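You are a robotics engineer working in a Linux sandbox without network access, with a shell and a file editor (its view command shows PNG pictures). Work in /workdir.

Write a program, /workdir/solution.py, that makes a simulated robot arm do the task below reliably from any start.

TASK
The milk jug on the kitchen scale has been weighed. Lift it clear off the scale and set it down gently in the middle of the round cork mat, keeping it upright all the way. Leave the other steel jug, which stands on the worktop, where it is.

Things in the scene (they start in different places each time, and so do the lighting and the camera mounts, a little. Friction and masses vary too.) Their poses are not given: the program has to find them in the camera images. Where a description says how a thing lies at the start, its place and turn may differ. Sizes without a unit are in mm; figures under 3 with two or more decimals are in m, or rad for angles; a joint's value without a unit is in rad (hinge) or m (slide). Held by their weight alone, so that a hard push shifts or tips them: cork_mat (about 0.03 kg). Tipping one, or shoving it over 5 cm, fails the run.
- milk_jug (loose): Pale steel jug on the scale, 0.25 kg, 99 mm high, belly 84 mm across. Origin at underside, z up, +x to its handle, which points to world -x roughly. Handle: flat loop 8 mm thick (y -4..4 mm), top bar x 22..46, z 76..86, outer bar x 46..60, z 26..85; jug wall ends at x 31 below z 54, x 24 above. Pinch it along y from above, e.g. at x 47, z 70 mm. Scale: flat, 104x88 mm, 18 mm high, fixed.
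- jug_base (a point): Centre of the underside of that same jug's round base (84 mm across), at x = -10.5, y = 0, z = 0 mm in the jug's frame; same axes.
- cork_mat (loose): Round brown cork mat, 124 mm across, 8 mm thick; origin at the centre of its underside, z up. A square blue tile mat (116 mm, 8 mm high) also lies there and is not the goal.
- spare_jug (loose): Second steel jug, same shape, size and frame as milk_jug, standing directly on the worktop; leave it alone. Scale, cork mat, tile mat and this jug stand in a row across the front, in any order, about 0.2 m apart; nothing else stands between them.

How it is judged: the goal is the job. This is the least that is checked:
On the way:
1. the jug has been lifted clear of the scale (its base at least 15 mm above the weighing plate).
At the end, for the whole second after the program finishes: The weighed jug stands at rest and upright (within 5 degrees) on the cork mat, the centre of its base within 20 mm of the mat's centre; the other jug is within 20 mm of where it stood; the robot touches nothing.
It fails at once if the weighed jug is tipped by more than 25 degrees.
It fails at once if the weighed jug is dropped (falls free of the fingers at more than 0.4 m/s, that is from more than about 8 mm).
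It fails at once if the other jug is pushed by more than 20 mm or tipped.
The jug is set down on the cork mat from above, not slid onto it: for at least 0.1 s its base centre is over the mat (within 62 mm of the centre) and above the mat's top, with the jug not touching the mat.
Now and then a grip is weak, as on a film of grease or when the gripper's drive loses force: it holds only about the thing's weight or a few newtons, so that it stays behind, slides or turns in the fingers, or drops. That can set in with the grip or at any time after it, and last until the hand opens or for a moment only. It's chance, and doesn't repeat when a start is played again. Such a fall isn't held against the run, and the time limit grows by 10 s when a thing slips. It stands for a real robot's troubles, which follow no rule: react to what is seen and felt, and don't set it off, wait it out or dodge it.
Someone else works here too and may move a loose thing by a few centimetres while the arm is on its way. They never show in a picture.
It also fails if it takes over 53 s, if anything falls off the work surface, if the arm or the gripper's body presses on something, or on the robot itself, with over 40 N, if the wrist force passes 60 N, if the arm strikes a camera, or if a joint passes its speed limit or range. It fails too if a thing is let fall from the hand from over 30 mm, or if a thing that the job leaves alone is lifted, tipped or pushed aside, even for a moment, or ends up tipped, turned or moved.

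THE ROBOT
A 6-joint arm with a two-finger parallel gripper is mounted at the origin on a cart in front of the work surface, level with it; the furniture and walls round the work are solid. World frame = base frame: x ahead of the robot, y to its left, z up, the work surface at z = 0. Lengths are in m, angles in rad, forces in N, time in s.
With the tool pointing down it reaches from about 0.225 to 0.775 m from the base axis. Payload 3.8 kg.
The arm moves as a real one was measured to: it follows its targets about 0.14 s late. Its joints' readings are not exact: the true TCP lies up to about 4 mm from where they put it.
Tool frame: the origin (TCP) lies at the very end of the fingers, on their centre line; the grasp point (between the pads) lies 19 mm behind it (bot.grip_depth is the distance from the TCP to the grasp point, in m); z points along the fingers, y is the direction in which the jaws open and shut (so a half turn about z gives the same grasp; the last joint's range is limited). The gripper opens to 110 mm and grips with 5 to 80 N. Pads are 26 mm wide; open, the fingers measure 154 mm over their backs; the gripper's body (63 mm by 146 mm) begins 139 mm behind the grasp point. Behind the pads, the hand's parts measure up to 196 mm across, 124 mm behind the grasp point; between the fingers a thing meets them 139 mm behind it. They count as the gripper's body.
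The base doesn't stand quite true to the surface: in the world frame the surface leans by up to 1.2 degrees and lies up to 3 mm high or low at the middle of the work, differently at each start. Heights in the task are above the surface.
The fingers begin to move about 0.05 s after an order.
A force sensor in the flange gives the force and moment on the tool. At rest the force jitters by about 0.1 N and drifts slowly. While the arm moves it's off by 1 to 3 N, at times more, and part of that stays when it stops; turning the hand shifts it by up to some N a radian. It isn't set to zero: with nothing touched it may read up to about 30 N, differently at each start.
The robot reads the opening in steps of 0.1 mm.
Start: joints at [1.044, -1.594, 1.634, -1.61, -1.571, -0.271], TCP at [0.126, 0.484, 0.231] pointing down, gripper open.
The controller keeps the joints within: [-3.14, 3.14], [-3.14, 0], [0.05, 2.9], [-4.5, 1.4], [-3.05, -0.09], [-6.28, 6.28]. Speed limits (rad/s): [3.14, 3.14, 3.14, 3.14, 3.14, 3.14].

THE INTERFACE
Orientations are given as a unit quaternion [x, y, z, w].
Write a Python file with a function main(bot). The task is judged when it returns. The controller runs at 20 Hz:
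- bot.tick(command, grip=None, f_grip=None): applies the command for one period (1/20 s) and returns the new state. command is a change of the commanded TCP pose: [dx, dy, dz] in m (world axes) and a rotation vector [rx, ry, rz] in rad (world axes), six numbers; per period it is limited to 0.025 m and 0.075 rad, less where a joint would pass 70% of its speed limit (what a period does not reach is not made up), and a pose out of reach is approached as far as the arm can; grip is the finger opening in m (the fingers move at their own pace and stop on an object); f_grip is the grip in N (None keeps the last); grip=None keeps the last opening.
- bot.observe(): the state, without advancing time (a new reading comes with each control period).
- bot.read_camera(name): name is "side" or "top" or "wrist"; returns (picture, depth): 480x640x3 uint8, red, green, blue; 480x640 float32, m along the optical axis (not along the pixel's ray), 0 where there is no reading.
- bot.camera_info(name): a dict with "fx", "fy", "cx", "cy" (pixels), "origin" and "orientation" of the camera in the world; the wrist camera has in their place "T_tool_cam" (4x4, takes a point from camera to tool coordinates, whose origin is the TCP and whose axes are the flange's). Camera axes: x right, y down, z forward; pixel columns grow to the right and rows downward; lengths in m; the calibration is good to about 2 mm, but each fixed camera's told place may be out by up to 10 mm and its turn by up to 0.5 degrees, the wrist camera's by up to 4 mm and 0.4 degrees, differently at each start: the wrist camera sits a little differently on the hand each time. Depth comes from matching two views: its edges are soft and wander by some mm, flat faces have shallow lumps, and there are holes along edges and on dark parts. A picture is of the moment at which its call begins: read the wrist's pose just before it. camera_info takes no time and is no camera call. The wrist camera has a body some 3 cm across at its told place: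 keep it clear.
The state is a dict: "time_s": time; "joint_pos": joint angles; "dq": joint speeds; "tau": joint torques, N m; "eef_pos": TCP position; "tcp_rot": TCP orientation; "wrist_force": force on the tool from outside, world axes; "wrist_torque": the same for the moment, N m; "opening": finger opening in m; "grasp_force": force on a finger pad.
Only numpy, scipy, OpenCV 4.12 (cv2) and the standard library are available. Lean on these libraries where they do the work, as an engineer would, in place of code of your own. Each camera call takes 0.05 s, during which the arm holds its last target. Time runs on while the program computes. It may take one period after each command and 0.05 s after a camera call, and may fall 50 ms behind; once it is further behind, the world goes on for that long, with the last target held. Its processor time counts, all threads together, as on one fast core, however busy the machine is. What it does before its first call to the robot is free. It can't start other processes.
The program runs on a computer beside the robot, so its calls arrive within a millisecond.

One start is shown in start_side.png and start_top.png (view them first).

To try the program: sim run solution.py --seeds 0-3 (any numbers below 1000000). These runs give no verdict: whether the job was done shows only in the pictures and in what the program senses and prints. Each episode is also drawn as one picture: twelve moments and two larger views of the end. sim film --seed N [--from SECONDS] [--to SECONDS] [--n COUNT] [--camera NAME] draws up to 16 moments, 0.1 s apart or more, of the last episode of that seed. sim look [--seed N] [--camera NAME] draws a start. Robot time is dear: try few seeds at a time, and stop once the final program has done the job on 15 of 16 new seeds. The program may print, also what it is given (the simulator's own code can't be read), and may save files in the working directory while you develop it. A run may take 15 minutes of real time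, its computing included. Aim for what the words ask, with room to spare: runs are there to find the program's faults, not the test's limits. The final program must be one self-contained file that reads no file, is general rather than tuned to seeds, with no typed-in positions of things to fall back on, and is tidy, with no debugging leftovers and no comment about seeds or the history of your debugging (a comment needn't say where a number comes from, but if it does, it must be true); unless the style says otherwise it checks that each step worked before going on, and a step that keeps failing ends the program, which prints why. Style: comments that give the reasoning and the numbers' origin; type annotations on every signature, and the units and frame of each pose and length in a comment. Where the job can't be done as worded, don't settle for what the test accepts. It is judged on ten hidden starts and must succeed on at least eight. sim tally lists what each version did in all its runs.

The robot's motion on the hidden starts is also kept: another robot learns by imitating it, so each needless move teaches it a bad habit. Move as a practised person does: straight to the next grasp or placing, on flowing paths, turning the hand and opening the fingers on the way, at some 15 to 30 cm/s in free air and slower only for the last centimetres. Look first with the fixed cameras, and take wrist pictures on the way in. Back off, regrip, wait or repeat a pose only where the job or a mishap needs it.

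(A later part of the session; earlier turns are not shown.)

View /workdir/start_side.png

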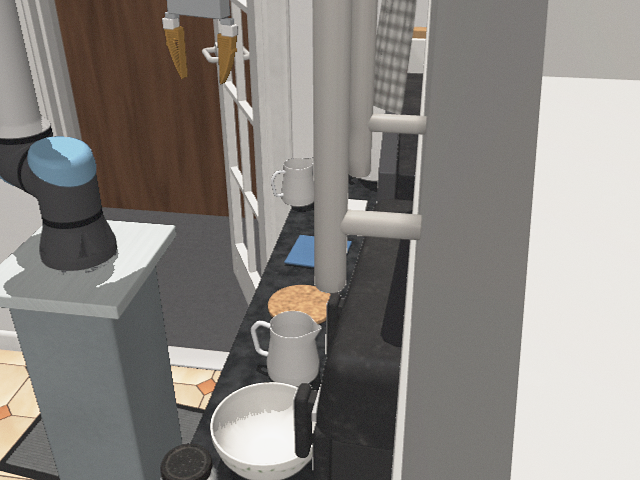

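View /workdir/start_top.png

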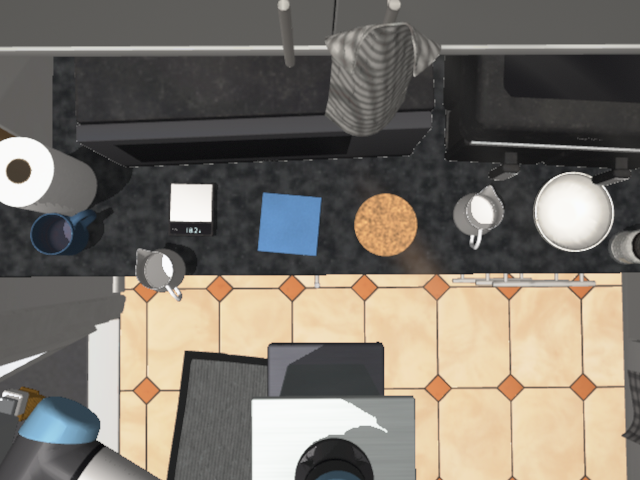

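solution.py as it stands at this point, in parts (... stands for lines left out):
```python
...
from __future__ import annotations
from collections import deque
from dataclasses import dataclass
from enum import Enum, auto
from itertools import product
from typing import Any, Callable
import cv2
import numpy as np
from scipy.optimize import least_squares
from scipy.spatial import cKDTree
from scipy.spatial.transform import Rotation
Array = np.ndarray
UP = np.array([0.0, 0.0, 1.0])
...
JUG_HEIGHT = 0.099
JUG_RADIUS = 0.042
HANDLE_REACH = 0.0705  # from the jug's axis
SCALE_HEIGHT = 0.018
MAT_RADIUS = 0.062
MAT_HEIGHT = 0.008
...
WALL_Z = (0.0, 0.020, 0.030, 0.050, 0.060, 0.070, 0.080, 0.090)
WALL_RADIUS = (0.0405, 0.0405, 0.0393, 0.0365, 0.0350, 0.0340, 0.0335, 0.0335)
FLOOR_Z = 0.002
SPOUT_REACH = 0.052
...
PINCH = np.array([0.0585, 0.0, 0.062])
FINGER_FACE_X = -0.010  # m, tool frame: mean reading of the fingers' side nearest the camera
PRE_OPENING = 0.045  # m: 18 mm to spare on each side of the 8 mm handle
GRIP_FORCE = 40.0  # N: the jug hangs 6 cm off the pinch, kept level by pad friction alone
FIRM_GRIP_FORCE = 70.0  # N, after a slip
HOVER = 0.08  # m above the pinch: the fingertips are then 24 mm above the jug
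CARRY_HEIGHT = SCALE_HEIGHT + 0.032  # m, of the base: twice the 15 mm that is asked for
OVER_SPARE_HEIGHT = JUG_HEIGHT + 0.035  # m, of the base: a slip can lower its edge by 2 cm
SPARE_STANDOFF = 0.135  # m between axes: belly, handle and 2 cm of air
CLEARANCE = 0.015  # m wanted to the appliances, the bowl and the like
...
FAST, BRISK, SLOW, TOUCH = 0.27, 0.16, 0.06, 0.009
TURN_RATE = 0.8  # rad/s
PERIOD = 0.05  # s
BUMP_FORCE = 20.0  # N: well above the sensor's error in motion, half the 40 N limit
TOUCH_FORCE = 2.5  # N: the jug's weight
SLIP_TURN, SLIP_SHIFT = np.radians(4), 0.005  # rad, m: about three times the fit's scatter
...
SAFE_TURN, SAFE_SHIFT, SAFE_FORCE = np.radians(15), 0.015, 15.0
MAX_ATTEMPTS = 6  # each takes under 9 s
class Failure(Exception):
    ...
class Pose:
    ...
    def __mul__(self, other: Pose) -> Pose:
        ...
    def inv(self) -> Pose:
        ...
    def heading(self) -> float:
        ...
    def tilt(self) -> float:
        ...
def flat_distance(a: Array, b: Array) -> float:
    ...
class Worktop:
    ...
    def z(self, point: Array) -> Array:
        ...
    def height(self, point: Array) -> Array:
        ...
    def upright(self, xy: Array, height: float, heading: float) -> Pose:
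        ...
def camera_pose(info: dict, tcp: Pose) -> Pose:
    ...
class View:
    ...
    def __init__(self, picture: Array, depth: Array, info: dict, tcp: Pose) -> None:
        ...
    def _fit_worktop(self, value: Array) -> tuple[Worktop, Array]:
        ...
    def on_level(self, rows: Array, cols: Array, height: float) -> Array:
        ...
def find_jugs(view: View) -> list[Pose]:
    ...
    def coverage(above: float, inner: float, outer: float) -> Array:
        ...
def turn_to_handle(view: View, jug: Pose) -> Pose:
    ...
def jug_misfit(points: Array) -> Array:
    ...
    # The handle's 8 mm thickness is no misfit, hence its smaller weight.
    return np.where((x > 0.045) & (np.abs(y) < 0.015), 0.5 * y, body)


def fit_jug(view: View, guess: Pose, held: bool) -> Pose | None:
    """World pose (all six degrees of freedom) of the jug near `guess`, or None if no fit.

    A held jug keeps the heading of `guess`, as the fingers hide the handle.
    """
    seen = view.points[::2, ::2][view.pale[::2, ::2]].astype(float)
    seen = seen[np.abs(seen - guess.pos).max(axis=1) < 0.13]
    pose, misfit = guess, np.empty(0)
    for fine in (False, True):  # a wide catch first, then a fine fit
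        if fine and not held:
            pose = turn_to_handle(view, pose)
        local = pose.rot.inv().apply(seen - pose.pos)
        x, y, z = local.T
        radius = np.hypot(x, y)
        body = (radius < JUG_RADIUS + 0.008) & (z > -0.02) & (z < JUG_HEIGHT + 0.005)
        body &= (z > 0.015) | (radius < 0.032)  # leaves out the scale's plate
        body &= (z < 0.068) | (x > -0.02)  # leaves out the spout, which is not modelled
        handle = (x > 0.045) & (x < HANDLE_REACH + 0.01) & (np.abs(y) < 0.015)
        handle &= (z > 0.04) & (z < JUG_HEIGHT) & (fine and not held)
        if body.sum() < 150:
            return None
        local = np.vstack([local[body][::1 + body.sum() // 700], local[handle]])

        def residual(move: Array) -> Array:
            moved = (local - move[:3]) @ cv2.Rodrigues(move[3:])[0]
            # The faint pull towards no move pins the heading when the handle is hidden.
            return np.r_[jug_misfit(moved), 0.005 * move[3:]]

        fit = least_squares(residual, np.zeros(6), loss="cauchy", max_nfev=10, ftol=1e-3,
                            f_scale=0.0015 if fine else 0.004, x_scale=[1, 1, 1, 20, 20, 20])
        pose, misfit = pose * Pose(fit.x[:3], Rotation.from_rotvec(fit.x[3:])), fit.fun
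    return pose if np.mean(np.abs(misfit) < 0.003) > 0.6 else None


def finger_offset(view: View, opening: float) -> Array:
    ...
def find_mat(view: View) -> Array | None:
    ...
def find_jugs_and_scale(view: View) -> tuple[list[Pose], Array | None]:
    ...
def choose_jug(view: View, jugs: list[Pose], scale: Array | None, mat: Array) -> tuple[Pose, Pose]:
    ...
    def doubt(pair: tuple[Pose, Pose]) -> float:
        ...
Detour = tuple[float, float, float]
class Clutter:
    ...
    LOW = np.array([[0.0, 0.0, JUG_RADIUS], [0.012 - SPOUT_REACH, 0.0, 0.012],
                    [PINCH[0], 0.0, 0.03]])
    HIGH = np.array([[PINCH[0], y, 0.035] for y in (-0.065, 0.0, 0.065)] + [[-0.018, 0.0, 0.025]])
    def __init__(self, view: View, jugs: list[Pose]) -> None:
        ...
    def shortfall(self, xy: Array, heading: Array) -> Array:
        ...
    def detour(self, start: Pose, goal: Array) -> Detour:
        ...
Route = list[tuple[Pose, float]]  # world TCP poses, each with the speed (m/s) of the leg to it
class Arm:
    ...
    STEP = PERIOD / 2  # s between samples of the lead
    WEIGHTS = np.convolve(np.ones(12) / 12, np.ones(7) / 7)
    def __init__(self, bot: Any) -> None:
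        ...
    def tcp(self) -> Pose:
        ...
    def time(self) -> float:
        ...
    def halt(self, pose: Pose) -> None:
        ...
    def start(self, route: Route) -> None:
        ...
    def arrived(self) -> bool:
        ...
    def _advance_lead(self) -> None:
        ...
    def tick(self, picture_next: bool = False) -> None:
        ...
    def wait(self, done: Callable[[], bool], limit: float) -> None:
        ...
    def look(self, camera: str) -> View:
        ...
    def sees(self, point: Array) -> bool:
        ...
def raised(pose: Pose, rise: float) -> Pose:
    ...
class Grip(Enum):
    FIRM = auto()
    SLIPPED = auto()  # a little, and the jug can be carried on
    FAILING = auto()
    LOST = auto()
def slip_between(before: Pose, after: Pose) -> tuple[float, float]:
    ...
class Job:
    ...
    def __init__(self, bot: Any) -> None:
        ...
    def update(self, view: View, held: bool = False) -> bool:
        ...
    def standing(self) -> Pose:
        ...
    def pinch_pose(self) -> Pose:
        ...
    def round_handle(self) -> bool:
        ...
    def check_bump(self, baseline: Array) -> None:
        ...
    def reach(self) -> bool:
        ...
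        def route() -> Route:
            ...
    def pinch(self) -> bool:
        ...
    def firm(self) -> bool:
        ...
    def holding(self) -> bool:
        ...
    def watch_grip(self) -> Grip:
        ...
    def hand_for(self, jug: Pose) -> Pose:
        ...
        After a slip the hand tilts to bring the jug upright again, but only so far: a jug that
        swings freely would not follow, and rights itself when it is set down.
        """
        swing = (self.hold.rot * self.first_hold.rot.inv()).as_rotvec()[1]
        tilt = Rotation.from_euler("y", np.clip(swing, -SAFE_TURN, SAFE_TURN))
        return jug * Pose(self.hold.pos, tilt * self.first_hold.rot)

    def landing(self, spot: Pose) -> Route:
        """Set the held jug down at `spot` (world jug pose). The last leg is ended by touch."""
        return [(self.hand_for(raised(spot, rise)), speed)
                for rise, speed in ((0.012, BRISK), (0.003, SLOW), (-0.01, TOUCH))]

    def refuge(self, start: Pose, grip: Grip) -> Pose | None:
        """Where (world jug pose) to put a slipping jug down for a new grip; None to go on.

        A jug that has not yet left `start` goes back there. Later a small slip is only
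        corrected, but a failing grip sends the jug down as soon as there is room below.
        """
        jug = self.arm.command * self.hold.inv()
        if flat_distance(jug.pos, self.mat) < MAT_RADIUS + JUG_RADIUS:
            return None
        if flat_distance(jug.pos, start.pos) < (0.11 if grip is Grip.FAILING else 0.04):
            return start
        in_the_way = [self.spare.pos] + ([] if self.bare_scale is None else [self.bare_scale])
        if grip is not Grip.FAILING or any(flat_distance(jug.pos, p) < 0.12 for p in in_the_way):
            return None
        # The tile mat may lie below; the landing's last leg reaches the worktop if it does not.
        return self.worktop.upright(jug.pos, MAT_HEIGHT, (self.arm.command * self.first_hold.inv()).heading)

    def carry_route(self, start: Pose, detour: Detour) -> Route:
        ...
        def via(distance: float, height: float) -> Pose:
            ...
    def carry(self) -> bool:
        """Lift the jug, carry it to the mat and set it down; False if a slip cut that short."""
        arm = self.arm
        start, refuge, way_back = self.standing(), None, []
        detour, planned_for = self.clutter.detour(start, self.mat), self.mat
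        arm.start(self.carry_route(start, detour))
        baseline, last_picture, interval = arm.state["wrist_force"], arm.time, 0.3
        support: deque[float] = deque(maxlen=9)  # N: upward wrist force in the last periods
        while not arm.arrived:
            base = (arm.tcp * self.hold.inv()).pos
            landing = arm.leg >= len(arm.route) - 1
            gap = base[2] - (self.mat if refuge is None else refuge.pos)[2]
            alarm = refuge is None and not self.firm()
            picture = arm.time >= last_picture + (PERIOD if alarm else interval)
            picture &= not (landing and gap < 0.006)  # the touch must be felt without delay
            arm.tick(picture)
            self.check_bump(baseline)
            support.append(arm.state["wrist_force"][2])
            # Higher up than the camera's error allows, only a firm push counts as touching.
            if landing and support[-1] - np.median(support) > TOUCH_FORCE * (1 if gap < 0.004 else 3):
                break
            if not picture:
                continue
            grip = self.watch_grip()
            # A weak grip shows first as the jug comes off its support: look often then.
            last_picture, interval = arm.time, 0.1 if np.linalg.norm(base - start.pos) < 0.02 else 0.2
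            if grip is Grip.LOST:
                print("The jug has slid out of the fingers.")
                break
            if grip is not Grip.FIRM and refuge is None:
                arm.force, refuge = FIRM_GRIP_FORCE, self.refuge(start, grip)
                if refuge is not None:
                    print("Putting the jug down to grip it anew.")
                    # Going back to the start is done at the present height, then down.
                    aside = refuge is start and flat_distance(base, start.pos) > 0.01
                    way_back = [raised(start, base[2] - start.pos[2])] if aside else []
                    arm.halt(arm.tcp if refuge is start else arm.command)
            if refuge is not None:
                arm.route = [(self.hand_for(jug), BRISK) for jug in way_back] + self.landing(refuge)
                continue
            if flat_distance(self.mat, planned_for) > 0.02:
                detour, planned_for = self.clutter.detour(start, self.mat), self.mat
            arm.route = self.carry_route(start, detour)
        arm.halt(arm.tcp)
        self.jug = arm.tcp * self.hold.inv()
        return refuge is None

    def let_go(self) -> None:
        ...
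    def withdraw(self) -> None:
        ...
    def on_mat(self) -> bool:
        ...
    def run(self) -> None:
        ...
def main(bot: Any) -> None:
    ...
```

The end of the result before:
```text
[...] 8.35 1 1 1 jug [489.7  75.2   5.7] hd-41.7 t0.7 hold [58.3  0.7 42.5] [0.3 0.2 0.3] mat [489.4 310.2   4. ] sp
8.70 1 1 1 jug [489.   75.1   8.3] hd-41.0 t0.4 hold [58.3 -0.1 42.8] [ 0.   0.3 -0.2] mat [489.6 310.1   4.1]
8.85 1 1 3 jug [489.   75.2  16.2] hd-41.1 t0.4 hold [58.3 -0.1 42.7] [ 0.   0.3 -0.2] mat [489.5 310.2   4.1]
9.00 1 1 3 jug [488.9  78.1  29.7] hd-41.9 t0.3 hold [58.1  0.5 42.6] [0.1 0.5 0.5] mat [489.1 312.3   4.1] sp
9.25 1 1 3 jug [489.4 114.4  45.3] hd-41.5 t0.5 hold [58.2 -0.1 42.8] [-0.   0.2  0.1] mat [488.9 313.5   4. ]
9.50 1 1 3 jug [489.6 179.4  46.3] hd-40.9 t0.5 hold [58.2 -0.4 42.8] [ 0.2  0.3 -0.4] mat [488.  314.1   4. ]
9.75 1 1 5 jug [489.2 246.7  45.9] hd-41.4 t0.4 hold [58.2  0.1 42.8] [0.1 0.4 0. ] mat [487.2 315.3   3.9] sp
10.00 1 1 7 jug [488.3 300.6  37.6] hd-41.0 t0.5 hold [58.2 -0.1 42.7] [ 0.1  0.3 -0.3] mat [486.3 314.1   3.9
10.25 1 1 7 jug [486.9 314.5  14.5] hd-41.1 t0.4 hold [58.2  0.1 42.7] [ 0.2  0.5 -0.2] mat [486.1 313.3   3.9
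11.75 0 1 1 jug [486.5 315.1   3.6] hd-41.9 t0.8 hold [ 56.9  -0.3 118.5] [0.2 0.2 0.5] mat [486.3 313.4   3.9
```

```bash
cd /workdir; python3 - <<'E'
s=open('solution.py').read()
def rep(a,b):
    global s
    assert s.count(a)==1,(a,s.count(a)); s=s.replace(a,b)
rep("    A held jug keeps the heading of `guess`, as the fingers hide the handle.\n","    The fingers hide a held jug's handle, but they also keep it square to the jaws.\n")
rep("    return pose if np.mean(np.abs(misfit) < 0.003) > 0.6 else None\n",'''    if held:
        jaws = (pose.rot.inv() * view.tcp.rot).apply([0.0, 1.0, 0.0])
        pose = Pose(pose.pos, pose.rot * Rotation.from_euler("z", np.arctan2(jaws[0], -jaws[1])))
    return pose if np.mean(np.abs(misfit) < 0.003) > 0.6 else None
''')
rep('''    def landing(self, spot: Pose) -> Route:
        """Set the held jug down at `spot` (world jug pose). The last leg is ended by touch."""
        return [(self.hand_for(raised(spot, rise)), speed)
                for rise, speed in ((0.012, BRISK), (0.003, SLOW), (-0.01, TOUCH))]
''','''    def landing(self, spot: Pose, depth: float = 0.005) -> Route:
        """Set the held jug down at `spot` (world jug pose), feeling up to `depth` m lower."""
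        return [(self.hand_for(raised(spot, rise)), speed)
                for rise, speed in ((0.012, BRISK), (0.003, SLOW), (-depth, TOUCH))]
''')
rep('''        # The tile mat may lie below; the landing's last leg reaches the worktop if it does not.
        return self.worktop.upright(jug.pos, MAT_HEIGHT, (self.arm.command * self.first_hold.inv()).heading)
''','''        return self.worktop.upright(jug.pos, MAT_HEIGHT, self.arm.command.heading)
''')
rep('''                arm.route = [(self.hand_for(jug), BRISK) for jug in way_back] + self.landing(refuge)
''','''                # On the way, the tile mat may lie below or the bare worktop, 8 mm lower.
                down = self.landing(start) if refuge is start else self.landing(refuge, 0.011)
                arm.route = [(self.hand_for(jug), BRISK) for jug in way_back] + down
''')
rep('''            picture &= not (landing and gap < 0.006)  # the touch must be felt without delay
            arm.tick(picture)
            self.check_bump(baseline)
            support.append(arm.state["wrist_force"][2])
            # Higher up than the camera's error allows, only a firm push counts as touching.
            if landing and support[-1] - np.median(support) > TOUCH_FORCE * (1 if gap < 0.004 else 3):
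                break
''','''            about_to_touch = landing and gap < 0.005 and self.jug.tilt < np.radians(5)
            picture &= not about_to_touch  # a picture would delay feeling it
            arm.tick(picture)
            support.append(arm.state["wrist_force"][2])
            # While the jug is too high, or on one edge, only a firm push ends the landing.
            if landing and support[-1] - np.median(support) > TOUCH_FORCE * (1 if about_to_touch else 3):
                break
            self.check_bump(baseline)
''')
open('solution.py','w').write(s)
E
awk 'length>100{print FILENAME": "FNR": "length}' solution.py; cat solution.py
```

```text
solution.py: 171: 105
solution.py: 411: 101
solution.py: 602: 102
solution.py: 772: 105
solution.py: 779: 102
"""Move the weighed milk jug from the kitchen scale to the middle of the cork mat.

The top camera lays out the scene. The wrist camera, which rides right above the jug when
the handle is pinched, refines it on the way in, watches the jug for slip during the carry
and checks the result on the way out.

Units are m, rad, s and N. Poses are in the world frame unless a comment says otherwise; a
"height" is measured from the worktop. The jug frame used here has its origin at the centre
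of the base's underside (the task's jug_base), z up and +x to the handle, so its x is the
task's jug x plus 10.5 mm. A "heading" is the angle of a frame's +x about world z, in
0..2 pi, so that a handle facing the robot (pi) is far from the wrap.
"""
from __future__ import annotations

from collections import deque
from dataclasses import dataclass
from enum import Enum, auto
from itertools import product
from typing import Any, Callable

import cv2
import numpy as np
from scipy.optimize import least_squares
from scipy.spatial import cKDTree
from scipy.spatial.transform import Rotation

Array = np.ndarray
UP = np.array([0.0, 0.0, 1.0])

# Sizes from the task, m.
JUG_HEIGHT = 0.099
JUG_RADIUS = 0.042
HANDLE_REACH = 0.0705  # from the jug's axis
SCALE_HEIGHT = 0.018
MAT_RADIUS = 0.062
MAT_HEIGHT = 0.008

# Shape of the jug as measured with the wrist camera, m, jug frame.
WALL_Z = (0.0, 0.020, 0.030, 0.050, 0.060, 0.070, 0.080, 0.090)
WALL_RADIUS = (0.0405, 0.0405, 0.0393, 0.0365, 0.0350, 0.0340, 0.0335, 0.0335)
FLOOR_Z = 0.002
SPOUT_REACH = 0.052

# Pinch point, m, jug frame. The 26 mm pads clear the belly by 4 mm, and they sit 8 mm deeper
# than the task suggests, which held the jug more nearly level in trials.
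PINCH = np.array([0.0585, 0.0, 0.062])
FINGER_FACE_X = -0.010  # m, tool frame: mean reading of the fingers' side nearest the camera
PRE_OPENING = 0.045  # m: 18 mm to spare on each side of the 8 mm handle
GRIP_FORCE = 40.0  # N: the jug hangs 6 cm off the pinch, kept level by pad friction alone
FIRM_GRIP_FORCE = 70.0  # N, after a slip

HOVER = 0.08  # m above the pinch: the fingertips are then 24 mm above the jug
CARRY_HEIGHT = SCALE_HEIGHT + 0.032  # m, of the base: twice the 15 mm that is asked for
OVER_SPARE_HEIGHT = JUG_HEIGHT + 0.035  # m, of the base: a slip can lower its edge by 2 cm
SPARE_STANDOFF = 0.135  # m between axes: belly, handle and 2 cm of air
CLEARANCE = 0.015  # m wanted to the appliances, the bowl and the like

# TCP speeds, m/s. Contact builds about 10 N per mm, hence the very slow last millimetres.
FAST, BRISK, SLOW, TOUCH = 0.27, 0.16, 0.06, 0.009
TURN_RATE = 0.8  # rad/s
PERIOD = 0.05  # s
BUMP_FORCE = 20.0  # N: well above the sensor's error in motion, half the 40 N limit
TOUCH_FORCE = 2.5  # N: the jug's weight
SLIP_TURN, SLIP_SHIFT = np.radians(4), 0.005  # rad, m: about three times the fit's scatter
# A jug that has slipped further than this (rad, m), or is gripped with less than this (N),
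# is not carried on.
SAFE_TURN, SAFE_SHIFT, SAFE_FORCE = np.radians(15), 0.015, 15.0
MAX_ATTEMPTS = 6  # each takes under 9 s


class Failure(Exception):
    """The job cannot go on; the message says why."""


# ---------------------------------------------------------------------------- geometry

@dataclass
class Pose:
    """A frame in its parent frame (the world unless said otherwise); pos in m."""
    pos: Array
    rot: Rotation

    def __mul__(self, other: Pose) -> Pose:
        return Pose(self.pos + self.rot.apply(other.pos), self.rot * other.rot)

    def inv(self) -> Pose:
        return Pose(-self.rot.inv().apply(self.pos), self.rot.inv())

    @property
    def heading(self) -> float:
        x_axis = self.rot.apply([1.0, 0.0, 0.0])
        return float(np.arctan2(x_axis[1], x_axis[0]) % (2 * np.pi))

    @property
    def tilt(self) -> float:
        """Angle between this frame's z and its parent's, rad."""
        return float(np.arccos(np.clip(self.rot.apply(UP)[2], -1.0, 1.0)))


def flat_distance(a: Array, b: Array) -> float:
    """Horizontal distance, m, between two world points."""
    return float(np.linalg.norm(a[:2] - b[:2]))


@dataclass
class Worktop:
    """The plane z = coef . (x, y, 1), m, world frame."""
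    coef: Array

    def z(self, point: Array) -> Array:
        return point[..., 0] * self.coef[0] + point[..., 1] * self.coef[1] + self.coef[2]

    def height(self, point: Array) -> Array:
        return point[..., 2] - self.z(point)

    def upright(self, xy: Array, height: float, heading: float) -> Pose:
        """World pose of a jug square to the worktop, its base `height` m above it."""
        lean = Rotation.from_rotvec([self.coef[1], -self.coef[0], 0.0])
        return Pose(np.r_[xy[:2], self.z(xy) + height], lean * Rotation.from_euler("z", heading))


# -------------------------------------------------------------------------- perception

def camera_pose(info: dict, tcp: Pose) -> Pose:
    """World pose of a camera; `tcp` (world) matters only for the wrist camera."""
    if "T_tool_cam" in info:
        mount = np.asarray(info["T_tool_cam"])
        return tcp * Pose(mount[:3, 3], Rotation.from_matrix(mount[:3, :3]))
    return Pose(np.asarray(info["origin"]), Rotation.from_quat(info["orientation"]))


class View:
    """One picture as world points (m), with heights above the worktop seen in it."""

    def __init__(self, picture: Array, depth: Array, info: dict, tcp: Pose) -> None:
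        self.tcp = tcp
        self.focal = info["fx"]  # pixels
        self.camera = camera_pose(info, tcp)
        rows, cols = depth.shape
        rays = np.ones((rows, cols, 3), np.float32)
        rays[..., 0] = (np.arange(cols) - info["cx"]) / info["fx"]
        rays[..., 1] = ((np.arange(rows) - info["cy"]) / info["fy"])[:, None]
        self.rays = cv2.transform(rays, self.camera.rot.as_matrix())
        self.points = self.rays * depth[..., None] + self.camera.pos.astype(np.float32)
        self.valid = depth > 0
        hue, saturation, value = cv2.split(cv2.cvtColor(picture, cv2.COLOR_RGB2HSV))
        self.worktop, shade = self._fit_worktop(value)
        self.height = self.worktop.height(self.points)
        # Steel is colourless and lighter than the dark worktop, though in shadow only just;
        # there its height has to vouch for it. Cork is orange-brown, and so are the fingers.
        raised = self.valid & (self.height > 0.025)
        self.grey = (saturation < 50) & ((value > shade + 20) | (raised & (value > shade + 5)))
        self.pale = self.valid & self.grey
        self.brown = self.valid & (hue > 5) & (hue < 28) & (saturation > 65) & (value > shade + 15)

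    def _fit_worktop(self, value: Array) -> tuple[Worktop, Array]:
        """The worktop's plane, and its brightness at each pixel, which haze makes uneven.

        Fitting the plane in each picture takes out both the base's lean and the camera's.
        """
        points, coarse = self.points[::5, ::5].astype(float), value[::5, ::5].astype(np.float32)
        bare = self.valid[::5, ::5] & (np.abs(points[..., 2]) < 0.035)
        if bare.sum() < 200:
            raise Failure("the camera does not show the worktop")
        typical = float(np.median(coarse[bare]))
        bare &= coarse < typical + 25
        worktop = Worktop(np.zeros(3))
        for band in (0.035, 0.015, 0.008, 0.005):  # m
            near = bare & (np.abs(worktop.height(points)) < band)
            design = np.c_[points[near, :2], np.ones(near.sum())]
            worktop = Worktop(np.linalg.lstsq(design, points[near, 2], rcond=None)[0].astype(np.float32))
        weight = cv2.GaussianBlur(near.astype(np.float32), (0, 0), 4)
        shade = (cv2.GaussianBlur(coarse * near, (0, 0), 4) + 0.02 * typical) / (weight + 0.02)
        return worktop, cv2.resize(shade, value.shape[::-1])

    def on_level(self, rows: Array, cols: Array, height: float) -> Array:
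        """World points where pixel rays meet a level `height` m above the worktop.

        Colour edges are sharp where depth edges are soft, so outlines are placed this way.
        """
        rays = self.rays[rows, cols].astype(float)
        fall = rays[:, 2] - rays[:, :2] @ self.worktop.coef[:2]
        reach = (height - self.worktop.height(self.camera.pos)) / fall
        return self.camera.pos + rays * reach[:, None]


def find_jugs(view: View) -> list[Pose]:
    """From the wrist camera: rough world poses of standing jugs, as pale, jug-sized rings."""
    cell = 0.003  # m
    steel = view.pale & (view.height > -0.015) & (view.height < 0.135)
    steel &= np.abs(view.points[..., 0]) + np.abs(view.points[..., 1]) < 1.2  # far past reach
    xy, heights = view.points[steel][:, :2], view.height[steel]
    if len(xy) < 50:
        return []
    corner = xy.min(axis=0) - 10 * cell
    cells = ((xy - corner) / cell).astype(int)

    def coverage(above: float, inner: float, outer: float) -> Array:
        """For each cell, the share of a ring round it that has steel higher than `above`, m."""
        grid = np.zeros(cells.max(axis=0) + 11, np.float32)
        grid[tuple(cells[heights > above].T)] = 1.0
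        radius = np.hypot(*np.mgrid[-24:25, -24:25]) * cell
        ring = ((radius >= inner) & (radius < outer)).astype(np.float32)
        return cv2.filter2D(cv2.dilate(grid, np.ones((3, 3), np.uint8)), -1, ring / ring.sum(),
                            borderType=cv2.BORDER_CONSTANT)

    # A wall, open inside, and nothing pale outside it: the last rules out parts of the bowl.
    score = coverage(0.036, 0.032, 0.041) - coverage(0.036, 0.0, 0.02) - coverage(-1.0, 0.06, 0.072)
    jugs = []
    for _ in range(3):
        _, best, _, (col, row) = cv2.minMaxLoc(score)
        if best < 0.35:
            break
        cv2.circle(score, (col, row), int(2 * JUG_RADIUS / cell), 0.0, -1)
        centre = corner + (np.array([row, col]) + 0.5) * cell
        floor = heights[(np.linalg.norm(xy - centre, axis=1) < 0.028) & (heights < 0.045)]
        if len(floor) >= 20:
            # Blur only ever raises the floor's edge, so its lower readings are the true ones.
            base = float(np.percentile(floor, 25)) - FLOOR_Z
            jugs.append(view.worktop.upright(centre, base, np.pi))
    return jugs


def turn_to_handle(view: View, jug: Pose) -> Pose:
    """`jug` (world) turned about its axis to the handle, if that shows on the robot's side."""
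    base = float(view.worktop.height(jug.pos))
    points = view.points[view.pale & (view.height > base + 0.03) & (view.height < base + 0.1)]
    # Where the handle overhangs the worktop's edge it has no depth; its top bar is 82 mm up.
    points = np.vstack([points, view.on_level(*np.nonzero(view.grey & ~view.valid), base + 0.082)])
    offset = (points[:, :2] - jug.pos[:2]) @ [1.0, 1.0j]
    offset = offset[(np.abs(offset) > JUG_RADIUS + 0.005) & (np.abs(offset) < HANDLE_REACH + 0.005)]
    headings = np.pi + np.radians(np.arange(-100.0, 101.0))
    along = offset * np.exp(-1j * headings)[:, None]
    votes = (np.exp(-(along.imag / 0.005) ** 2) * (along.real > 0)).sum(axis=1)
    if votes.max() < 3.0:
        return jug
    return view.worktop.upright(jug.pos, base, headings[np.argmax(votes)])


def jug_misfit(points: Array) -> Array:
    """Signed distance, m, of jug-frame points to the wall, the floor or the handle's plane."""
    x, y, z = points.T
    radius = np.hypot(x, y)
    wall = radius - np.interp(z, WALL_Z, WALL_RADIUS)
    floor = z - FLOOR_Z
    body = np.where(np.abs(floor) < np.abs(wall), floor, wall)
    # The handle's 8 mm thickness is no misfit, hence its smaller weight.
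    return np.where((x > 0.045) & (np.abs(y) < 0.015), 0.5 * y, body)


def fit_jug(view: View, guess: Pose, held: bool) -> Pose | None:
    """World pose (all six degrees of freedom) of the jug near `guess`, or None if no fit.

    The fingers hide a held jug's handle, but they also keep it square to the jaws.
    """
    seen = view.points[::2, ::2][view.pale[::2, ::2]].astype(float)
    seen = seen[np.abs(seen - guess.pos).max(axis=1) < 0.13]
    pose, misfit = guess, np.empty(0)
    for fine in (False, True):  # a wide catch first, then a fine fit
        if fine and not held:
            pose = turn_to_handle(view, pose)
        local = pose.rot.inv().apply(seen - pose.pos)
        x, y, z = local.T
        radius = np.hypot(x, y)
        body = (radius < JUG_RADIUS + 0.008) & (z > -0.02) & (z < JUG_HEIGHT + 0.005)
        body &= (z > 0.015) | (radius < 0.032)  # leaves out the scale's plate
        body &= (z < 0.068) | (x > -0.02)  # leaves out the spout, which is not modelled
        handle = (x > 0.045) & (x < HANDLE_REACH + 0.01) & (np.abs(y) < 0.015)
        handle &= (z > 0.04) & (z < JUG_HEIGHT) & (fine and not held)
        if body.sum() < 150:
            return None
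        local = np.vstack([local[body][::1 + body.sum() // 700], local[handle]])

        def residual(move: Array) -> Array:
            moved = (local - move[:3]) @ cv2.Rodrigues(move[3:])[0]
            # The faint pull towards no move pins the heading when the handle is hidden.
            return np.r_[jug_misfit(moved), 0.005 * move[3:]]

        fit = least_squares(residual, np.zeros(6), loss="cauchy", max_nfev=10, ftol=1e-3,
                            f_scale=0.0015 if fine else 0.004, x_scale=[1, 1, 1, 20, 20, 20])
        pose, misfit = pose * Pose(fit.x[:3], Rotation.from_rotvec(fit.x[3:])), fit.fun
    if held:
        jaws = (pose.rot.inv() * view.tcp.rot).apply([0.0, 1.0, 0.0])
        pose = Pose(pose.pos, pose.rot * Rotation.from_euler("z", np.arctan2(jaws[0], -jaws[1])))
    return pose if np.mean(np.abs(misfit) < 0.003) > 0.6 else None


def finger_offset(view: View, opening: float) -> Array:
    """Where the open fingers show in a wrist picture, less where they are; m, tool frame.

    That is the error of the camera's told place, up to 4 mm, which matters on a small handle.
    """
    x, y, z = view.tcp.rot.inv().apply(view.points[view.brown] - view.tcp.pos).T
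    tips = (z > -0.06) & (z < -0.015) & (np.abs(x) < 0.02) & (np.abs(y) < opening / 2 + 0.03)
    face = tips & (np.abs(y) > opening / 2 + 0.0045)
    if min((face & (y > 0)).sum(), (face & (y < 0)).sum()) < 100:
        return np.zeros(3)
    middle = (np.percentile(y[tips & (y > 0)], 5) + np.percentile(y[tips & (y < 0)], 95)) / 2
    return np.clip([np.median(x[face]) - FINGER_FACE_X, middle, 0.0], -0.005, 0.005)


def find_mat(view: View) -> Array | None:
    """World position, m, of the centre of the cork mat's top, or None if too little shows."""
    cork = (view.brown & (np.abs(view.height - MAT_HEIGHT) < 0.015)).astype(np.uint8)
    cork = cv2.morphologyEx(cork, cv2.MORPH_OPEN, np.ones((3, 3), np.uint8))
    outlines = cv2.findContours(cork, cv2.RETR_EXTERNAL, cv2.CHAIN_APPROX_NONE)[0]
    if not outlines:
        return None
    outlines = sorted(outlines, key=cv2.contourArea, reverse=True)[:4]
    pieces = [view.on_level(o[:, 0, 1], o[:, 0, 0], MAT_HEIGHT)[:, :2] for o in outlines]
< truncated lines 316-574 >
..."the top camera shows {len(jugs)} of 2 jugs"
                          f" and {'no' if mat is None else 'the'} cork mat")
        self.worktop, self.mat, self.bare_scale = view.worktop, mat, scale
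        self.jug, self.spare = choose_jug(view, jugs, scale, mat)
        self.clutter = Clutter(view, jugs)
        self.first_place = self.jug.pos

    def update(self, view: View, held: bool = False) -> bool:
        """Refine the scene from a wrist picture; True if the weighed jug was measured."""
        mat = find_mat(view)
        if mat is not None:
            self.mat = mat
        expected = view.tcp * self.hold.inv() if held else self.jug
        # The fit starts from a ring near the expected place; a slanting view may show none.
        guesses = [expected]
        for ring in find_jugs(view) if not held or self.arm.sees(self.spare.pos) else []:
            to_jug, to_spare = (flat_distance(ring.pos, j.pos) for j in (expected, self.spare))
            if to_spare < min(to_jug, 0.08):
                self.spare = ring
            elif to_jug < 0.12 and not held:
                guesses.insert(-1, ring)
        for guess in guesses:
            jug = fit_jug(view, guess, held)
            if jug is not None:
                self.jug = jug
                self.worktop = self.worktop if held else view.worktop
                return True
        return False

    def standing(self) -> Pose:
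        """World pose of the free jug: square to the worktop, unless it clearly leans."""
        if self.jug.tilt > np.radians(4):
            return self.jug
        return self.worktop.upright(self.jug.pos, self.worktop.height(self.jug.pos), self.jug.heading)

    def pinch_pose(self) -> Pose:
        """World TCP pose for pinching the handle of the standing jug."""
        return self.standing() * self.grasp

    def round_handle(self) -> bool:
        """Whether the fingers are at the handle, so that a regrip need not come from above."""
        return np.linalg.norm(self.arm.tcp.pos - self.pinch_pose().pos) < 0.025

    def check_bump(self, baseline: Array) -> None:
        """Ease off and stop if the wrist force (N, world) has jumped from `baseline`."""
        push = self.arm.state["wrist_force"] - baseline
        size = np.linalg.norm(push)
        if size > BUMP_FORCE:
            tcp = self.arm.tcp
            self.arm.halt(Pose(tcp.pos + 0.005 * push / size, tcp.rot))
            self.arm.wait(lambda: self.arm.arrived, 1.0)
            raise Failure(f"the hand ran into something with {size:.0f} N")

    def reach(self) -> bool:
        """Bring the open fingers round the handle, steering by wrist pictures on the way."""
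        arm = self.arm
        there = self.round_handle()

        def route() -> Route:
            pinch = self.pinch_pose()
            way_in = [] if there else [(raised(pinch, HOVER), FAST), (raised(pinch, 0.02), BRISK)]
            return way_in + [(pinch, SLOW)]

        arm.opening = PRE_OPENING
        arm.start(route())
        baseline, next_picture, last_seen = arm.state["wrist_force"], 0.0, -np.inf
        while not arm.arrived:
            picture = arm.time >= next_picture and arm.sees(self.jug.pos)
            arm.tick(picture)
            self.check_bump(baseline)
            if not picture:
                continue
            before, view = self.pinch_pose(), arm.look("wrist")
            next_picture = arm.time + 0.2
            if not self.calibrated:
                offset = finger_offset(view, arm.state["opening"])
                self.grasp, self.calibrated = self.grasp * Pose(-offset, Rotation.identity()), True
            if self.update(view):
                # With the fingertips below the rim, a jump (someone has moved the jug) cannot
                # be followed sideways.
                low = arm.lead.pos[2] < before.pos[2] + HOVER / 2
                if low and flat_distance(before.pos, self.pinch_pose().pos) > 0.015:
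                    return False
                last_seen, arm.route = arm.time, route()
            elif arm.leg > 0 and arm.time - last_seen > 0.7:
                return False
        return (arm.time - last_seen < 0.7
                and np.linalg.norm(arm.command.pos - self.pinch_pose().pos) < 0.005)

    def pinch(self) -> bool:
        """Close on the handle and note how the jug sits in the hand."""
        arm = self.arm
        arm.opening, arm.force = 0.0, GRIP_FORCE
        arm.wait(self.firm, 0.6)
        self.hold = self.standing().inv() * arm.tcp
        view = arm.look("wrist")
        if not (self.firm() and self.update(view, held=True)):
            return False
        self.hold = self.first_hold = self.standing().inv() * view.tcp
        return True

    def firm(self) -> bool:
        return self.holding() and self.arm.state["grasp_force"] > SAFE_FORCE

    def holding(self) -> bool:
        """Whether the pads feel something as thin as the handle. Shut on nothing, they read 0 N;
        the opening alone cannot tell, as the pads give until the handle reads only 1 mm."""
        return self.arm.state["opening"] < 0.012 and self.arm.state["grasp_force"] > 1.0

    def watch_grip(self) -> Grip:
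        """Measure the held jug; if it has moved in the fingers, take that as the new hold."""
        view = self.arm.look("wrist")
        seen = self.update(view, held=True)
        hold = self.jug.inv() * view.tcp if seen else self.hold
        turn, shift = slip_between(self.hold, hold)
        # Calling the jug lost opens the fingers, so the camera has to agree with them.
        if not self.holding() and (not seen or shift > SAFE_SHIFT):
            return Grip.LOST
        slipped = turn > SLIP_TURN or shift > SLIP_SHIFT
        if slipped:
            print(f"The jug has slipped by {np.degrees(turn):.0f} deg and {1000 * shift:.0f} mm.")
            self.hold = hold
        turn, shift = slip_between(self.first_hold, self.hold)
        if turn > SAFE_TURN or shift > SAFE_SHIFT or not self.firm():
            return Grip.FAILING
        return Grip.SLIPPED if slipped else Grip.FIRM

    def hand_for(self, jug: Pose) -> Pose:
        """World TCP pose that puts the held jug at `jug` (world).

        After a slip the hand tilts to bring the jug upright again, but only so far: a jug that
        swings freely would not follow, and rights itself when it is set down.
        """
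        swing = (self.hold.rot * self.first_hold.rot.inv()).as_rotvec()[1]
        tilt = Rotation.from_euler("y", np.clip(swing, -SAFE_TURN, SAFE_TURN))
        return jug * Pose(self.hold.pos, tilt * self.first_hold.rot)

    def landing(self, spot: Pose, depth: float = 0.005) -> Route:
        """Set the held jug down at `spot` (world jug pose), feeling up to `depth` m lower."""
        return [(self.hand_for(raised(spot, rise)), speed)
                for rise, speed in ((0.012, BRISK), (0.003, SLOW), (-depth, TOUCH))]

    def refuge(self, start: Pose, grip: Grip) -> Pose | None:
        """Where (world jug pose) to put a slipping jug down for a new grip; None to go on.

        A jug that has not yet left `start` goes back there. Later a small slip is only
        corrected, but a failing grip sends the jug down as soon as there is room below.
        """
        jug = self.arm.command * self.hold.inv()
        if flat_distance(jug.pos, self.mat) < MAT_RADIUS + JUG_RADIUS:
            return None
        if flat_distance(jug.pos, start.pos) < (0.11 if grip is Grip.FAILING else 0.04):
            return start
        in_the_way = [self.spare.pos] + ([] if self.bare_scale is None else [self.bare_scale])
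        if grip is not Grip.FAILING or any(flat_distance(jug.pos, p) < 0.12 for p in in_the_way):
            return None
        return self.worktop.upright(jug.pos, MAT_HEIGHT, self.arm.command.heading)

    def carry_route(self, start: Pose, detour: Detour) -> Route:
        """Take the held jug from `start` (world pose) to the mat.

        It stays as low as is safe, and over the worktop, so that a fall would be short.
        """
        pull_start, pull_goal, end_heading = detour
        a, b = start.pos[:2] - [pull_start, 0.0], self.mat[:2] - [pull_goal, 0.0]
        length = max(flat_distance(a, b), 1e-3)

        def via(distance: float, height: float) -> Pose:
            share = float(np.clip(distance / length, 0.0, 1.0))
            heading = start.heading + share * (end_heading - start.heading)
            return self.worktop.upright(a + share * (b - a), height, heading)

        # The worktop is too narrow to go round the spare jug, so go over it if it is in the way.
        along = float((self.spare.pos[:2] - a) @ (b - a)) / length
        aside = flat_distance(self.spare.pos, a + (b - a) * along / length)
        first, last = via(0.0, CARRY_HEIGHT), via(length, CARRY_HEIGHT)
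        middle = [first, last]
        if 0.0 < along < length and aside < SPARE_STANDOFF:
            middle = [via(along + side * SPARE_STANDOFF, OVER_SPARE_HEIGHT) for side in (-1, 1)]
        jugs = [(raised(start, 0.015), SLOW), (first, BRISK),
                (middle[0], FAST), (middle[1], FAST), (last, FAST)]
        down = self.landing(Pose(self.mat, last.rot))
        return [(self.hand_for(jug), speed) for jug, speed in jugs] + down

    def carry(self) -> bool:
        """Lift the jug, carry it to the mat and set it down; False if a slip cut that short."""
        arm = self.arm
        start, refuge, way_back = self.standing(), None, []
        detour, planned_for = self.clutter.detour(start, self.mat), self.mat
        arm.start(self.carry_route(start, detour))
        baseline, last_picture, interval = arm.state["wrist_force"], arm.time, 0.3
        support: deque[float] = deque(maxlen=9)  # N: upward wrist force in the last periods
        while not arm.arrived:
            base = (arm.tcp * self.hold.inv()).pos
            landing = arm.leg >= len(arm.route) - 1
            gap = base[2] - (self.mat if refuge is None else refuge.pos)[2]
            alarm = refuge is None and not self.firm()
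            picture = arm.time >= last_picture + (PERIOD if alarm else interval)
            about_to_touch = landing and gap < 0.005 and self.jug.tilt < np.radians(5)
            picture &= not about_to_touch  # a picture would delay feeling it
            arm.tick(picture)
            support.append(arm.state["wrist_force"][2])
            # While the jug is too high, or on one edge, only a firm push ends the landing.
            if landing and support[-1] - np.median(support) > TOUCH_FORCE * (1 if about_to_touch else 3):
                break
            self.check_bump(baseline)
            if not picture:
                continue
            grip = self.watch_grip()
            # A weak grip shows first as the jug comes off its support: look often then.
            last_picture, interval = arm.time, 0.1 if np.linalg.norm(base - start.pos) < 0.02 else 0.2
            if grip is Grip.LOST:
                print("The jug has slid out of the fingers.")
                break
            if grip is not Grip.FIRM and refuge is None:
                arm.force, refuge = FIRM_GRIP_FORCE, self.refuge(start, grip)
                if refuge is not None:
                    print("Putting the jug down to grip it anew.")
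                    # Going back to the start is done at the present height, then down.
                    aside = refuge is start and flat_distance(base, start.pos) > 0.01
                    way_back = [raised(start, base[2] - start.pos[2])] if aside else []
                    arm.halt(arm.tcp if refuge is start else arm.command)
            if refuge is not None:
                # On the way, the tile mat may lie below or the bare worktop, 8 mm lower.
                down = self.landing(start) if refuge is start else self.landing(refuge, 0.011)
                arm.route = [(self.hand_for(jug), BRISK) for jug in way_back] + down
                continue
            if flat_distance(self.mat, planned_for) > 0.02:
                detour, planned_for = self.clutter.detour(start, self.mat), self.mat
            arm.route = self.carry_route(start, detour)
        arm.halt(arm.tcp)
        self.jug = arm.tcp * self.hold.inv()
        return refuge is None

    def let_go(self) -> None:
        self.arm.opening = PRE_OPENING
        self.arm.wait(lambda: self.arm.state["opening"] > 0.025, 1.0)
        if self.arm.state["opening"] <= 0.025:
            raise Failure("the fingers do not open")

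    def withdraw(self) -> None:
        """Draw the open fingers straight up until they are clear of the jug."""
        arm = self.arm
        height = min(float(self.worktop.height(self.jug.pos)), SCALE_HEIGHT)
        clear = self.worktop.upright(self.jug.pos, height + HOVER, self.jug.heading) * self.grasp
        arm.start([(raised(arm.command, max(clear.pos[2] - arm.command.pos[2], 0.0)), BRISK)])
        arm.wait(lambda: arm.arrived, 3.0)

    def on_mat(self) -> bool:
        """Look down at the released jug; True if it stands in the middle of the mat."""
        for _ in range(5):
            if self.update(self.arm.look("wrist")):
                break
            self.arm.wait(lambda: False, 0.2)  # it may still be rocking after a fall
        else:
            raise Failure("the jug is not to be seen standing below the hand")
        if self.jug.tilt > np.radians(25):
            raise Failure("the jug has tipped over")
        off_centre = flat_distance(self.jug.pos, self.mat)
        print(f"The jug stands {1000 * off_centre:.0f} mm from the mat's centre,"
              f" tilted {np.degrees(self.jug.tilt):.1f} deg.")
        return off_centre < 0.012 and self.jug.tilt < np.radians(4)

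    def run(self) -> None:
        for attempt in range(MAX_ATTEMPTS):
            regrip = False
            if not self.reach():
                print("The handle is not where the fingers were going.")
            elif not self.pinch():
                print("The fingers have no firm grip on the handle.")
                regrip = True
            else:
                # The jug seen by both cameras gives the top camera's error, which is under
                # 2 cm; a larger difference means that the jug was moved.
                if attempt == 0 and flat_distance(self.jug.pos, self.first_place) < 0.02:
                    self.clutter.offset = (self.jug.pos - self.first_place)[:2]
                regrip = not self.carry()
            self.let_go()
            if regrip and self.update(self.arm.look("wrist")) and self.round_handle():
                continue
            self.withdraw()
            if self.on_mat():
                return
        self.withdraw()
        raise Failure(f"the jug is not on the mat after {MAX_ATTEMPTS} attempts")


def main(bot: Any) -> None:
    try:
        Job(bot).run()
        print("Done.")
    except Failure as failure:
        print(f"Stopped: {failure}.")
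```

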